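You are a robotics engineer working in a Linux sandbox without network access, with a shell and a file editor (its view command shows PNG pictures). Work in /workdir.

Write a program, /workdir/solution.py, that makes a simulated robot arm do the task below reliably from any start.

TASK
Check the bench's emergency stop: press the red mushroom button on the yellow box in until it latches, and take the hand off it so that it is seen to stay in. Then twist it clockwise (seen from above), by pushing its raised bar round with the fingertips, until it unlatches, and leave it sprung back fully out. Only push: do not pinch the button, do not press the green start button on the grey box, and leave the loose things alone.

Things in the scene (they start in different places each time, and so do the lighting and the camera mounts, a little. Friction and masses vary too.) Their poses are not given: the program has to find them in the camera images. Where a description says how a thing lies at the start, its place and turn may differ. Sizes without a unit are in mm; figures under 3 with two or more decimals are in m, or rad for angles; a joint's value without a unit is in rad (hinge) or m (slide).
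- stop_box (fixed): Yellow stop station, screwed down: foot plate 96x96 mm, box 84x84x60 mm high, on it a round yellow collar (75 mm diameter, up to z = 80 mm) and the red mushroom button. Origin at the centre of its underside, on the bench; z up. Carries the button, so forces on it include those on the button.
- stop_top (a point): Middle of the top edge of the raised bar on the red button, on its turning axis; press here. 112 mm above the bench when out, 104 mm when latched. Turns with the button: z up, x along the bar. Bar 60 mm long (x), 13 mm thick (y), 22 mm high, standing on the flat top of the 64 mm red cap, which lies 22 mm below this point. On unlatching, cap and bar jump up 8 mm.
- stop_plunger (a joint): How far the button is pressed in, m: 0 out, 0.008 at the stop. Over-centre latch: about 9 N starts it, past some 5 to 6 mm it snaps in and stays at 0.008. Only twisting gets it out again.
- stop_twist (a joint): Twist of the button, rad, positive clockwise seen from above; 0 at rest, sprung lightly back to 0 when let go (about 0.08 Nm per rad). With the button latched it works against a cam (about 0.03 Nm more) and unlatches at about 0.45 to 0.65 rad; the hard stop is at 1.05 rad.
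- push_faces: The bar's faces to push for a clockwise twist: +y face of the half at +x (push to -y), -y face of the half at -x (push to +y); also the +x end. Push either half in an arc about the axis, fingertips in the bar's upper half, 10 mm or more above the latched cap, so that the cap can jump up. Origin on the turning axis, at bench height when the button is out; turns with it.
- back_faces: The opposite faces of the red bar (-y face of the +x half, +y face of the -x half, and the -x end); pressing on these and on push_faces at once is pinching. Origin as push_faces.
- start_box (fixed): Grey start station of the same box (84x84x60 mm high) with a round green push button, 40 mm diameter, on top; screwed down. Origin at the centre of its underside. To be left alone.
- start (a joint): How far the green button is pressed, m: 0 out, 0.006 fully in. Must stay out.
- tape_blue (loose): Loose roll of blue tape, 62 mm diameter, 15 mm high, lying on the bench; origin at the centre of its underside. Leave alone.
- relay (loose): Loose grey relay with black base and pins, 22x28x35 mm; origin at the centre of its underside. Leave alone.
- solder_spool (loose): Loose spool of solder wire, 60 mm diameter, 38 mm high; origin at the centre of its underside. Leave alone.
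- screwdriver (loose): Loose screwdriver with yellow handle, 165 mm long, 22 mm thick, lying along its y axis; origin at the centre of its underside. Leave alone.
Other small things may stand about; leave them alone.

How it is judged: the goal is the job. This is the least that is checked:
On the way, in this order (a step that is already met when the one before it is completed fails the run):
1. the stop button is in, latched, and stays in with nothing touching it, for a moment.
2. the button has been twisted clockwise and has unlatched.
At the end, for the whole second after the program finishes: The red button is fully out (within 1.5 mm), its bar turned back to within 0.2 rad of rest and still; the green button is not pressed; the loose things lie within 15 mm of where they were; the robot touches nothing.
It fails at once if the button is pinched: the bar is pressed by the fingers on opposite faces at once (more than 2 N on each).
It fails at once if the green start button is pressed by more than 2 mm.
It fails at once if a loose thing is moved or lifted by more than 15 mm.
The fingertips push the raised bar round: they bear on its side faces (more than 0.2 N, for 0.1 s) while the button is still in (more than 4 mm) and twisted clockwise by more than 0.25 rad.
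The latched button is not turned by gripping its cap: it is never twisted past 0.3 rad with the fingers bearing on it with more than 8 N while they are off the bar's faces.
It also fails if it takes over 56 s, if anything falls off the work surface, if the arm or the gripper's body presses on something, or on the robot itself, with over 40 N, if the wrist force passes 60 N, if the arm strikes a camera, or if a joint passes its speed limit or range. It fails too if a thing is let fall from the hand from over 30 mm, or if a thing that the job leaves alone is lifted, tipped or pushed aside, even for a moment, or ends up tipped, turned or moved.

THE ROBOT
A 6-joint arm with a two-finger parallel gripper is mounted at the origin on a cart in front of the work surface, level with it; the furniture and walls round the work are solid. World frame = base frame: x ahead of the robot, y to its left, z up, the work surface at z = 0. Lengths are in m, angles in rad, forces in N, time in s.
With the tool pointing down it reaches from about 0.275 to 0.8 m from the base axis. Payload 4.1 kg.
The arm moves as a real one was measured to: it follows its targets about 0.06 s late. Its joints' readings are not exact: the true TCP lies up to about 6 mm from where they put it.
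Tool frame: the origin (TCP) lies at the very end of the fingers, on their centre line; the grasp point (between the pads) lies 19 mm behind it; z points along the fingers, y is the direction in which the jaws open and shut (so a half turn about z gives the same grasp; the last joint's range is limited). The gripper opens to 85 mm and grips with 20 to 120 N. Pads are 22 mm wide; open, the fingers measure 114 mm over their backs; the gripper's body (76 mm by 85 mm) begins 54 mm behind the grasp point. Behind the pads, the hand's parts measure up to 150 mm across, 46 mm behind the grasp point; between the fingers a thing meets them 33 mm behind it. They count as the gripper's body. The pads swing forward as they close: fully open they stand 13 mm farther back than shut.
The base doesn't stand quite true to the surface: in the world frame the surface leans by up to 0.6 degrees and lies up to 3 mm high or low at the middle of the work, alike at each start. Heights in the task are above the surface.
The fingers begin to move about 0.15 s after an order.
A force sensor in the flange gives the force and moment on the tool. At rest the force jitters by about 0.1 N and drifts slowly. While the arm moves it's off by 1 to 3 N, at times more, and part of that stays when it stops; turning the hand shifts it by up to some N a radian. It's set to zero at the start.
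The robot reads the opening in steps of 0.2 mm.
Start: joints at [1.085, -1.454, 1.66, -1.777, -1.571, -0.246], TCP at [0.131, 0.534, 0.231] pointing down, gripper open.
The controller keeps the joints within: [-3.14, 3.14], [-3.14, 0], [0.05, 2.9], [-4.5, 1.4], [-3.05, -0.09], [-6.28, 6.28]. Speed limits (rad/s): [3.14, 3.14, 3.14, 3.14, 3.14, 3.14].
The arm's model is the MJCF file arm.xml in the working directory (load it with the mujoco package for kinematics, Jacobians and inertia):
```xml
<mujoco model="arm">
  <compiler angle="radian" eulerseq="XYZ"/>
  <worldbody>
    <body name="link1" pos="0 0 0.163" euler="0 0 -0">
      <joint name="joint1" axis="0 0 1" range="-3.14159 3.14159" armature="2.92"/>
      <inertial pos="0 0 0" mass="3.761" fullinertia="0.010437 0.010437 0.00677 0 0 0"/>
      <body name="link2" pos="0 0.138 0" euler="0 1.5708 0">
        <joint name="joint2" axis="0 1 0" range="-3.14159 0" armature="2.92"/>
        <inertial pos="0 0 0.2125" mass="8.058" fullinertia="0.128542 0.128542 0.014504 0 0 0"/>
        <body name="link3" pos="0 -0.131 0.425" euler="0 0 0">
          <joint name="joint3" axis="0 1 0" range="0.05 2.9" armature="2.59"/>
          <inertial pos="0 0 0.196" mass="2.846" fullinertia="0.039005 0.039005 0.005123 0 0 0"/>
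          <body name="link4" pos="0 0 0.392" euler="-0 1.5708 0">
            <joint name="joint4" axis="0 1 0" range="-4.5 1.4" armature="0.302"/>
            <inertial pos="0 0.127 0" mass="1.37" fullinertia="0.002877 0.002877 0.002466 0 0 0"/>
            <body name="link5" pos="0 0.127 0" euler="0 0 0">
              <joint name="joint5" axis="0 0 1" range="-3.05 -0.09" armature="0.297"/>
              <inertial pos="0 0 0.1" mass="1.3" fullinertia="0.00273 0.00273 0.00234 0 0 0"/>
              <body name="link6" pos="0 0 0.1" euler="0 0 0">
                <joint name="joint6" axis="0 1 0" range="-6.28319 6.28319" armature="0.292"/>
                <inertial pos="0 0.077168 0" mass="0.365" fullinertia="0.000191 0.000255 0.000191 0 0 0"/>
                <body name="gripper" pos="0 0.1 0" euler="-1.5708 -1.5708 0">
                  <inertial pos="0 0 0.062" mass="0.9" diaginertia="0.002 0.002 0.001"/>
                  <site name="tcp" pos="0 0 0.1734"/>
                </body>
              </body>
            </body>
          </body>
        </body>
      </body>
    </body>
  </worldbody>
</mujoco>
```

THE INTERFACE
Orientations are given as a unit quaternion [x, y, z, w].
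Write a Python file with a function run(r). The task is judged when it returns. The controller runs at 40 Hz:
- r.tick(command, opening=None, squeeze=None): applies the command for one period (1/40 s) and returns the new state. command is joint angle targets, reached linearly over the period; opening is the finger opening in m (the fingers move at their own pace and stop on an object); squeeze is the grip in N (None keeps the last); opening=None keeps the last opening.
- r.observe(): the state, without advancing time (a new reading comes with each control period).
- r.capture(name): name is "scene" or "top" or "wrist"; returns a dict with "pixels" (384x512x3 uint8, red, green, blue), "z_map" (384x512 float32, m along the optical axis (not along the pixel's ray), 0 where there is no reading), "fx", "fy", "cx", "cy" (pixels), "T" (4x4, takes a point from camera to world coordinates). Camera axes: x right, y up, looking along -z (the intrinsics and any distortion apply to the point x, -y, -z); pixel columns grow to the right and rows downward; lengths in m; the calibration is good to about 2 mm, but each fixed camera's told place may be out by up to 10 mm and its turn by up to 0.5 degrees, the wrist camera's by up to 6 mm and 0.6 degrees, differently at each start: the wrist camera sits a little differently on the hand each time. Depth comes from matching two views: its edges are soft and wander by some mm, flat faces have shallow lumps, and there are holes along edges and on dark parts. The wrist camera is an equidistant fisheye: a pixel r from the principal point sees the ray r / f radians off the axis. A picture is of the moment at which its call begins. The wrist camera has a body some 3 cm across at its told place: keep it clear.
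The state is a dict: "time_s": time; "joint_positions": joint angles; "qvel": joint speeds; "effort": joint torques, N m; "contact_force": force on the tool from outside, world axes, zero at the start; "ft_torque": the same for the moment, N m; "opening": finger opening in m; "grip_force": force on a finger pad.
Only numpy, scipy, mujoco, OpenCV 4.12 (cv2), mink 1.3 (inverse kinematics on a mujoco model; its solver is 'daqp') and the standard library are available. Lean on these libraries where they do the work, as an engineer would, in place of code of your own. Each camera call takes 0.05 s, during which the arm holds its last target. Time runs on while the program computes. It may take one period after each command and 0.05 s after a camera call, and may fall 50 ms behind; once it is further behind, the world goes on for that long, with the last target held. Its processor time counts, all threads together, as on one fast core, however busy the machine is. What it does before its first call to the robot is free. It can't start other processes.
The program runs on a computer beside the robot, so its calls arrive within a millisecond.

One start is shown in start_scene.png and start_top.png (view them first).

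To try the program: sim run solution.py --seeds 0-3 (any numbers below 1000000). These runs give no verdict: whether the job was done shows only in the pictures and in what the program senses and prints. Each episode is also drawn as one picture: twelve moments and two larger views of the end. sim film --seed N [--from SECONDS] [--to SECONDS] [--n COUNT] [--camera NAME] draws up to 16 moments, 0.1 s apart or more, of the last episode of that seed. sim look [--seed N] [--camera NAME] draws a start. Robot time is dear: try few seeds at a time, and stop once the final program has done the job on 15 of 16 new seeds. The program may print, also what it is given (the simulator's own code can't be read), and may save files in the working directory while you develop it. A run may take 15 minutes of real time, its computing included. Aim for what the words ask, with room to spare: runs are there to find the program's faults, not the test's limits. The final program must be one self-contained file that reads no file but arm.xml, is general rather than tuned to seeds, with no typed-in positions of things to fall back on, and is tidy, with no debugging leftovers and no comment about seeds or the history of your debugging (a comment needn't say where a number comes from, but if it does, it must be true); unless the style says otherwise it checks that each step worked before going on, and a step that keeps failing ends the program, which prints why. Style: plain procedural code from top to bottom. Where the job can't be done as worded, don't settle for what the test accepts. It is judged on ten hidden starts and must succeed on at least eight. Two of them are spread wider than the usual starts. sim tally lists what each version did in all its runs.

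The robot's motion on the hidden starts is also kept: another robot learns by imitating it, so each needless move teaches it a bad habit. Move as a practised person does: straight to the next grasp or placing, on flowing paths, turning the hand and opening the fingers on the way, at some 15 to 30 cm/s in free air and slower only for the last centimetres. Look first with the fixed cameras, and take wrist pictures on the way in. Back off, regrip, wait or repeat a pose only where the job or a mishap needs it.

View /workdir/start_scene.png

View /workdir/start_top.png

```bash
cd /workdir; ls -la; cat arm.xml | head -5; sim --help; sim run --help; sim look --help; sim film --help; python -V; nproc
```

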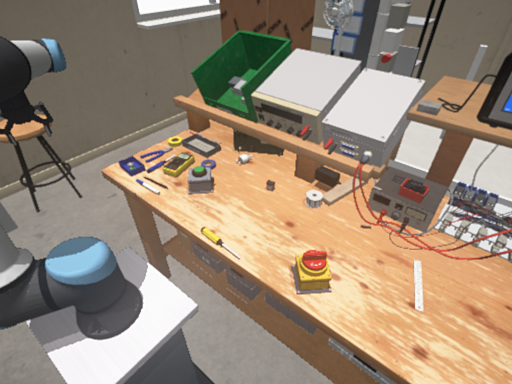

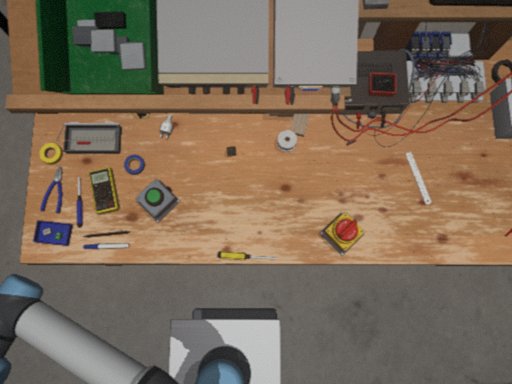

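```text
total 616
drwxr-xr-x  3 agent agent   4096 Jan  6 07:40 .
drwxr-xr-x 23 root  root    4096 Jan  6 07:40 ..
-rw-r--r--  1 agent agent   1908 Jan  1  1970 arm.xml
drwxr-xr-x  2 agent agent   4096 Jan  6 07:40 pics
-rw-r--r--  1 agent agent 298339 Jan  1  1970 start_scene.png
-rw-r--r--  1 agent agent 312768 Jan  1  1970 start_top.png
<mujoco model="arm">
  <compiler angle="radian" eulerseq="XYZ"/>
  <worldbody>
    <body name="link1" pos="0 0 0.163" euler="0 0 -0">
      <joint name="joint1" axis="0 0 1" range="-3.14159 3.14159" armature="2.92"/>
usage: sim [-h] {run,look,film,tally} ...

positional arguments:
  {run,look,film,tally}

options:
  -h, --help            show this help message and exit
usage: sim run [-h] [--seeds SEEDS] [--film] program

positional arguments:
  program

options:
  -h, --help     show this help message and exit
  --seeds SEEDS
  --film
usage: sim look [-h] [--seed SEED] [--camera CAMERA]

options:
  -h, --help       show this help message and exit
  --seed SEED
  --camera CAMERA
usage: sim film [-h] [--seed SEED] [--from START] [--to STOP] [--n N]
                [--camera CAMERA]

options:
  -h, --help       show this help message and exit
  --seed SEED
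  --from START
  --to STOP
  --n N
  --camera CAMERA
Python 3.13.15
4
```

```bash
cd /workdir; mkdir -p data; cat > grab.py <<'E'
import pickle,os,time,numpy as np
def run(r):
    s=r.observe()
    d={n:r.capture(n) for n in ("top","scene","wrist")}
    d['s']=s
    k=len(os.listdir('data'))
    pickle.dump(d,open(f'data/g{k}.pkl','wb'))
    print(k,s)
    for n in ("top","scene","wrist"):
        print(n,{k:v for k,v in d[n].items() if k not in('pixels','z_map')})
E
sim run grab.py --seeds 0-5; ls pics data
```

```text
seed 0: ran (1.45 s)
  peaks (forces smoothed over 0.04 s; joint_speed as a share of its limit): {'wrist_N': 0.02, 'joint_speed': 0.0}
  printed:
    1 {'time_s': 0.0, 'joint_positions': array([ 1.084884, -1.453512,  1.660032, -1.777296, -1.5708  , -0.246144]), 'qvel': array([ 0.00196863, -0.00106033, -0.0028441 , -0.00239853, -0.00221058,
           -0.00027979]), 'effort': array([ 2.94933713e-01, -2.80831474e+01, -2.26814482e+01, -2.54724053e+00,
            3.21148052e-03,  9.00642470e-03]), 'contact_force': array([0., 0., 0.]), 'ft_torque': array([-6.29018201e-05, -8.85048704e-04,  5.35375165e-04]), 'grip_force': 0.0, 'opening': 0.085478}
    top {'fx': 496.1429225521564, 'fy': 496.1429225521564, 'cx': 252.8367323495857, 'cy': 192.58008209666912, 'T': array([[-6.59203776e-03,  9.75558510e-01, -2.19640930e-01,
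             2.24163271e-01],
           [-9.99975009e-01, -6.99216939e-03, -1.04441980e-03,
            -6.69028378e-02],
           [-2.55465922e-03,  2.19628556e-01,  9.75580223e-01,
             1.47849666e+00],
           [ 0.00000000e+00,  0.00000000e+00,  0.00000000e+00,
             1.00000000e+00]])}
    scene {'fx': 299.8165228962924, 'fy': 299.8165228962924, 'cx': 261.87604332879926, 'cy': 192.13437896556692, 'T': array([[ 0.58429556,  0.51322429, -0.62864897, -0.10411483],
           [-0.81108304,  0.34328559, -0.47360248, -0.55719579],
           [-0.02725817,  0.78661035,  0.61684776,  0.69332351],
           [ 0.        ,  0.        ,  0.        ,  1.        ]])}
    wrist {'fx': 328.8094460674379, 'fy': 328.8094460674379, 'cx': 258.0727927401737, 'cy': 195.1415478903781, 'T': array([[ 9.71281129e-01,  2.28834355e-01,  6.51752036e-02,
             1.41136265e-01],
           [-2.37934522e-01,  9.33711451e-01,  2.67525866e-01,
             6.04439593e-01],
           [ 3.64275188e-04, -2.75350256e-01,  9.61343905e-01,
             3.74543820e-01],
           [ 0.00000000e+00,  0.00000000e+00,  0.00000000e+00,
             1.00000000e+00]])}
seed 1: ran (1.45 s)
  peaks (forces smoothed over 0.04 s; joint_speed as a share of its limit): {'wrist_N': 0.02, 'joint_speed': 0.0}
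  printed:
    2 {'time_s': 0.0, 'joint_positions': array([ 1.084908, -1.453488,  1.660008, -1.777308, -1.5708  , -0.246096]), 'qvel': array([-0.00038175,  0.00059653, -0.0023428 , -0.00112542,  0.00432982,
            0.00268586]), 'effort': array([ 2.99805692e-01, -2.81126082e+01, -2.26703286e+01, -2.54390406e+00,
            2.80380048e-02,  2.09414425e-02]), 'contact_force': array([0., 0., 0.]), 'ft_torque': array([0.01025822, 0.00683842, 0.00386541]), 'grip_force': 0.0, 'opening': 0.085478}
    top {'fx': 496.1429225521564, 'fy': 496.1429225521564, 'cx': 252.8367323495857, 'cy': 192.58008209666912, 'T': array([[-1.88152690e-02,  9.80062996e-01, -1.97794107e-01,
             2.19057363e-01],
           [-9.99816300e-01, -1.91663051e-02,  1.39671688e-04,
            -7.60585413e-02],
           [-3.65409516e-03,  1.97760401e-01,  9.80243578e-01,
             1.47076383e+00],
           [ 0.00000000e+00,  0.00000000e+00,  0.00000000e+00,
             1.00000000e+00]])}
    scene {'fx': 299.8165228962924, 'fy': 299.8165228962924, 'cx': 261.87604332879926, 'cy': 192.13437896556692, 'T': array([[ 0.59503029,  0.49058603, -0.63660372, -0.08620437],
           [-0.80370039,  0.36108792, -0.47294946, -0.53763914],
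           [-0.00215248,  0.79305792,  0.60914244,  0.69237637],
           [ 0.        ,  0.        ,  0.        ,  1.        ]])}
    wrist {'fx': 328.8094460674379, 'fy': 328.8094460674379, 'cx': 258.0727927401737, 'cy': 195.1415478903781, 'T': array([[ 9.71281129e-01,  2.28834355e-01,  6.51752036e-02,
             1.41140115e-01],
           [-2.37934522e-01,  9.33711451e-01,  2.67525866e-01,
             6.04438413e-01],
           [ 3.64275188e-04, -2.75350256e-01,  9.61343905e-01,
             3.74550536e-01],
           [ 0.00000000e+00,  0.00000000e+00,  0.00000000e+00,
             1.00000000e+00]])}
seed 2: ran (1.45 s)
  peaks (forces smoothed over 0.04 s; joint_speed as a share of its limit): {'wrist_N': 0.02, 'joint_speed': 0.0}
  printed:
    0 {'time_s': 0.0, 'joint_positions': array([ 1.084932, -1.453488,  1.66002 , -1.777296, -1.570812, -0.246072]), 'qvel': array([-0.0008056 , -0.00152555,  0.00272099,  0.00024235,  0.00268292,
           -0.00277898]), 'effort': array([ 2.95014422e-01, -2.81324121e+01, -2.26823261e+01, -2.54768841e+00,
            5.25007122e-03, -1.61637688e-02]), 'contact_force': array([0., 0., 0.]), 'ft_torque': array([-0.00015748,  0.00149029,  0.00112382]), 'grip_force': 0.0, 'opening': 0.085478}
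    top {'fx': 496.1429225521564, 'fy': 496.1429225521564, 'cx': 252.8367323495857, 'cy': 192.58008209666912, 'T': array([[-0.02538381,  0.97582727, -0.21706405,  0.20855493],
           [-0.99959979, -0.02748854, -0.00668195, -0.08560393],
           [-0.0124872 ,  0.21680756,  0.97613449,  1.50398355],
           [ 0.        ,  0.        ,  0.        ,  1.        ]])}
    scene {'fx': 299.8165228962924, 'fy': 299.8165228962924, 'cx': 261.87604332879926, 'cy': 192.13437896556692, 'T': array([[ 0.59703317,  0.49490339, -0.63136521, -0.11010046],
           [-0.80221438,  0.37015135, -0.46844431, -0.55428777],
           [ 0.00186601,  0.78616704,  0.61801125,  0.6979089 ],
           [ 0.        ,  0.        ,  0.        ,  1.        ]])}
    wrist {'fx': 328.8094460674379, 'fy': 328.8094460674379, 'cx': 258.0727927401737, 'cy': 195.1415478903781, 'T': array([[ 9.71281129e-01,  2.28834355e-01,  6.51752036e-02,
             1.41136525e-01],
           [-2.37934522e-01,  9.33711451e-01,  2.67525866e-01,
             6.04433710e-01],
           [ 3.64275188e-04, -2.75350256e-01,  9.61343905e-01,
             3.74555015e-01],
           [ 0.00000000e+00,  0.00000000e+00,  0.00000000e+00,
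             1.00000000e+00]])}
seed 3: ran (1.45 s)
  peaks (forces smoothed over 0.04 s; joint_speed as a share of its limit): {'wrist_N': 0.02, 'joint_speed': 0.0}
  printed:
    3 {'time_s': 0.0, 'joint_positions': array([ 1.084908, -1.453488,  1.659996, -1.777296, -1.570764, -0.246096]), 'qvel': array([-1.36534356e-03,  1.69558148e-03,  9.31565016e-04,  9.18929924e-04,
           -4.79952115e-05, -1.98081119e-03]), 'effort': array([ 2.76210563e-01, -2.81656847e+01, -2.26873876e+01, -2.52248301e+00,
            1.58518543e-02, -3.20211135e-03]), 'contact_force': array([0., 0., 0.]), 'ft_torque': array([-0.00807573,  0.00126488,  0.00615633]), 'grip_force': 0.0, 'opening': 0.085478}
    top {'fx': 496.1429225521564, 'fy': 496.1429225521564, 'cx': 252.8367323495857, 'cy': 192.58008209666912, 'T': array([[-0.01207165,  0.97890733, -0.20394781,  0.22338931],
           [-0.99990949, -0.01302927, -0.00335326, -0.08576202],
           [-0.00593982,  0.20388887,  0.97897602,  1.49818109],
           [ 0.        ,  0.        ,  0.        ,  1.        ]])}
    scene {'fx': 299.8165228962924, 'fy': 299.8165228962924, 'cx': 261.87604332879926, 'cy': 192.13437896556692, 'T': array([[ 0.6274596 ,  0.4642851 , -0.62508703, -0.09928494],
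           [-0.77821739,  0.40065725, -0.48358191, -0.54172325],
           [ 0.02592578,  0.78988171,  0.61271097,  0.70259469],
           [ 0.        ,  0.        ,  0.        ,  1.        ]])}
    wrist {'fx': 328.8094460674379, 'fy': 328.8094460674379, 'cx': 258.0727927401737, 'cy': 195.1415478903781, 'T': array([[ 9.71281129e-01,  2.28834355e-01,  6.51752036e-02,
             1.41135513e-01],
           [-2.37934522e-01,  9.33711451e-01,  2.67525866e-01,
             6.04436623e-01],
           [ 3.64275188e-04, -2.75350256e-01,  9.61343905e-01,
             3.74548466e-01],
           [ 0.00000000e+00,  0.00000000e+00,  0.00000000e+00,
             1.00000000e+00]])}
seed 4: ran (1.45 s)
  peaks (forces smoothed over 0.04 s; joint_speed as a share of its limit): {'wrist_N': 0.02, 'joint_speed': 0.0}
  printed:
    5 {'time_s': 0.0, 'joint_positions': array([ 1.084908, -1.453488,  1.660008, -1.777284, -1.570788, -0.246096]), 'qvel': array([-0.00010246,  0.00080222, -0.00040715, -0.0025011 , -0.00094529,
            0.00052871]), 'effort': array([ 2.91096316e-01, -2.81498439e+01, -2.26874882e+01, -2.53877898e+00,
           -1.48421581e-02, -1.22745309e-02]), 'contact_force': array([0., 0., 0.]), 'ft_torque': array([ 0.00143257, -0.00267938,  0.0125382 ]), 'grip_force': 0.0, 'opening': 0.085478}
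    top {'fx': 496.1429225521564, 'fy': 496.1429225521564, 'cx': 252.8367323495857, 'cy': 192.58008209666912, 'T': array([[-0.07132887,  0.97265097, -0.22104816,  0.22211112],
           [-0.9973967 , -0.07190286,  0.00545945, -0.07841589],
           [-0.01058386,  0.22086212,  0.97524761,  1.46563123],
           [ 0.        ,  0.        ,  0.        ,  1.        ]])}
    scene {'fx': 299.8165228962924, 'fy': 299.8165228962924, 'cx': 261.87604332879926, 'cy': 192.13437896556692, 'T': array([[ 0.59019011,  0.51224372, -0.62392468, -0.09335026],
           [-0.80724886,  0.37927314, -0.45221805, -0.53217443],
           [ 0.00499201,  0.7705571 ,  0.63735142,  0.71756868],
           [ 0.        ,  0.        ,  0.        ,  1.        ]])}
    wrist {'fx': 328.8094460674379, 'fy': 328.8094460674379, 'cx': 258.0727927401737, 'cy': 195.1415478903781, 'T': array([[ 9.71281129e-01,  2.28834355e-01,  6.51752036e-02,
             1.41143394e-01],
           [-2.37934522e-01,  9.33711451e-01,  2.67525866e-01,
             6.04440107e-01],
           [ 3.64275188e-04, -2.75350256e-01,  9.61343905e-01,
             3.74551210e-01],
           [ 0.00000000e+00,  0.00000000e+00,  0.00000000e+00,
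             1.00000000e+00]])}
seed 5: ran (1.45 s)
  peaks (forces smoothed over 0.04 s; joint_speed as a share of its limit): {'wrist_N': 0.02, 'joint_speed': 0.0}
  printed:
    4 {'time_s': 0.0, 'joint_positions': array([ 1.084908, -1.453512,  1.660008, -1.777332, -1.570788, -0.246132]), 'qvel': array([ 0.00119258,  0.00358445, -0.00109743, -0.00401756,  0.00167098,
           -0.00033323]), 'effort': array([ 2.93318594e-01, -2.81910206e+01, -2.27099912e+01, -2.52842390e+00,
           -2.08720984e-02,  1.04793766e-02]), 'contact_force': array([0., 0., 0.]), 'ft_torque': array([-0.01206665, -0.00424397, -0.00102945]), 'grip_force': 0.0, 'opening': 0.085478}
    top {'fx': 496.1429225521564, 'fy': 496.1429225521564, 'cx': 252.8367323495857, 'cy': 192.58008209666912, 'T': array([[-0.0377113 ,  0.97320535, -0.22682417,  0.19752455],
           [-0.9992627 , -0.03836248,  0.00153832, -0.07905688],
           [-0.00720444,  0.22671494,  0.97393451,  1.49660634],
           [ 0.        ,  0.        ,  0.        ,  1.        ]])}
    scene {'fx': 299.8165228962924, 'fy': 299.8165228962924, 'cx': 261.87604332879926, 'cy': 192.13437896556692, 'T': array([[ 0.57932325,  0.48876993, -0.65229481, -0.09530067],
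           [-0.81505972,  0.33962765, -0.46939399, -0.52700648],
           [-0.00788832,  0.80359008,  0.59513087,  0.69309861],
           [ 0.        ,  0.        ,  0.        ,  1.        ]])}
    wrist {'fx': 328.8094460674379, 'fy': 328.8094460674379, 'cx': 258.0727927401737, 'cy': 195.1415478903781, 'T': array([[ 9.71281129e-01,  2.28834355e-01,  6.51752036e-02,
             1.41133592e-01],
           [-2.37934522e-01,  9.33711451e-01,  2.67525866e-01,
             6.04434053e-01],
           [ 3.64275188e-04, -2.75350256e-01,  9.61343905e-01,
             3.74550959e-01],
           [ 0.00000000e+00,  0.00000000e+00,  0.00000000e+00,
             1.00000000e+00]])}
6 run
data:
g0.pkl
g1.pkl
g2.pkl
g3.pkl
g4.pkl
g5.pkl

pics:
```

```bash
cd /workdir; cat > v.py <<'E'
import pickle,numpy as np,cv2
rows=[];cr=[]
for k in range(6):
    d=pickle.load(open(f'data/g{k}.pkl','rb'))
    rows.append(d['top']['pixels'])
    c=[]
    for n in('top','scene'):
        im=d[n];H,W=im['z_map'].shape
        v,u=np.mgrid[:H,:W];z=im['z_map']
        P=np.stack([(u-im['cx'])/im['fx']*z,-(v-im['cy'])/im['fy']*z,-z],-1)@im['T'][:3,:3].T+im['T'][:3,3]
        hsv=cv2.cvtColor(im['pixels'],cv2.COLOR_RGB2HSV)
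        m=((hsv[...,0]<7)|(hsv[...,0]>170))&(hsv[...,1]>130)&(z>0)&(P[...,2]>.06)&(P[...,2]<.14)&(P[...,0]<.75)
        nn,l,st,ce=cv2.connectedComponentsWithStats(m.astype('u1'))
        i=1+np.argmax(st[1:,4]);print(k,n,st[i],P[l==i].mean(0),np.percentile(P[l==i][:,2],[10,50,90]),np.median(hsv[l==i],0))
        x,y=ce[i].astype(int)
        c.append(cv2.resize(im['pixels'][y-32:y+32,x-32:x+32],(256,256),interpolation=cv2.INTER_CUBIC))
        c.append(cv2.resize(cv2.applyColorMap((np.clip(P[y-32:y+32,x-32:x+32,2]/.13,0,1)*255*(z[y-32:y+32,x-32:x+32]>0)).astype('u1'),cv2.COLORMAP_JET)[...,::-1],(256,256),interpolation=0))
    cr.append(np.vstack(c))
cv2.imwrite('a.png',np.vstack([np.hstack(rows[:3]),np.hstack(rows[3:]),np.hstack([d['wrist']['pixels'],d['scene']['pixels'],cv2.applyColorMap((np.clip(d['wrist']['z_map']/.6,0,1)*255).astype('u1'),2)])])[...,::-1])
cv2.imwrite('b.png',np.hstack(cr)[...,::-1])
E
python v.py
```

View /workdir/a.png

View /workdir/b.png

```text
0 top [160 153  20  20 287] [0.61667229 0.16623336 0.10516599] [0.09369099 0.10519331 0.11717237] [  1. 203. 153.]
0 scene [214 149  15  12 116] [0.60221974 0.16950319 0.0947525 ] [0.08542488 0.09312626 0.10613802] [  0.  205.  121.5]
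1 top [294 227  22  21 319] [ 0.4068083  -0.20931205  0.09541681] [0.08458371 0.09495138 0.10698028] [  1. 200. 193.]
1 scene [263 216  22  20 239] [ 0.39358168 -0.21887232  0.09572398] [0.08723821 0.09278571 0.11146618] [  2. 186. 228.]
2 top [216 137  20  20 305] [6.34556393e-01 5.39751990e-04 9.20026452e-02] [0.08201945 0.09095337 0.10323025] [  1. 205. 196.]
2 scene [258 167  17  12 155] [ 0.64324284 -0.01607851  0.09353369] [0.08427087 0.09214488 0.10453331] [  1. 205. 199.]
3 top [324 182  21  22 304] [ 0.50926056 -0.31565586  0.10149396] [0.09068141 0.10082467 0.11310434] [  1.  200.  187.5]
3 scene [315 221  21  18 261] [ 0.50058941 -0.31121108  0.09500577] [0.08527215 0.09253075 0.10896287] [  1. 204. 198.]
4 top [340 209  20  21 295] [ 0.43625232 -0.35521936  0.09221984] [0.0827486  0.09056702 0.10428252] [  1. 198. 186.]
4 scene [318 247  23  19 343] [ 0.43784678 -0.3594722   0.09272179] [0.08316697 0.09015263 0.10556721] [  1. 206. 221.]
5 top [314 196  21  23 319] [ 0.4765627  -0.28357105  0.08317277] [0.07274776 0.08161031 0.0950655 ] [  1. 197. 192.]
5 scene [298 216  22  19 244] [ 0.47548516 -0.2879873   0.09387141] [0.08449404 0.09212091 0.10705196] [  2.  192.  212.5]
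```

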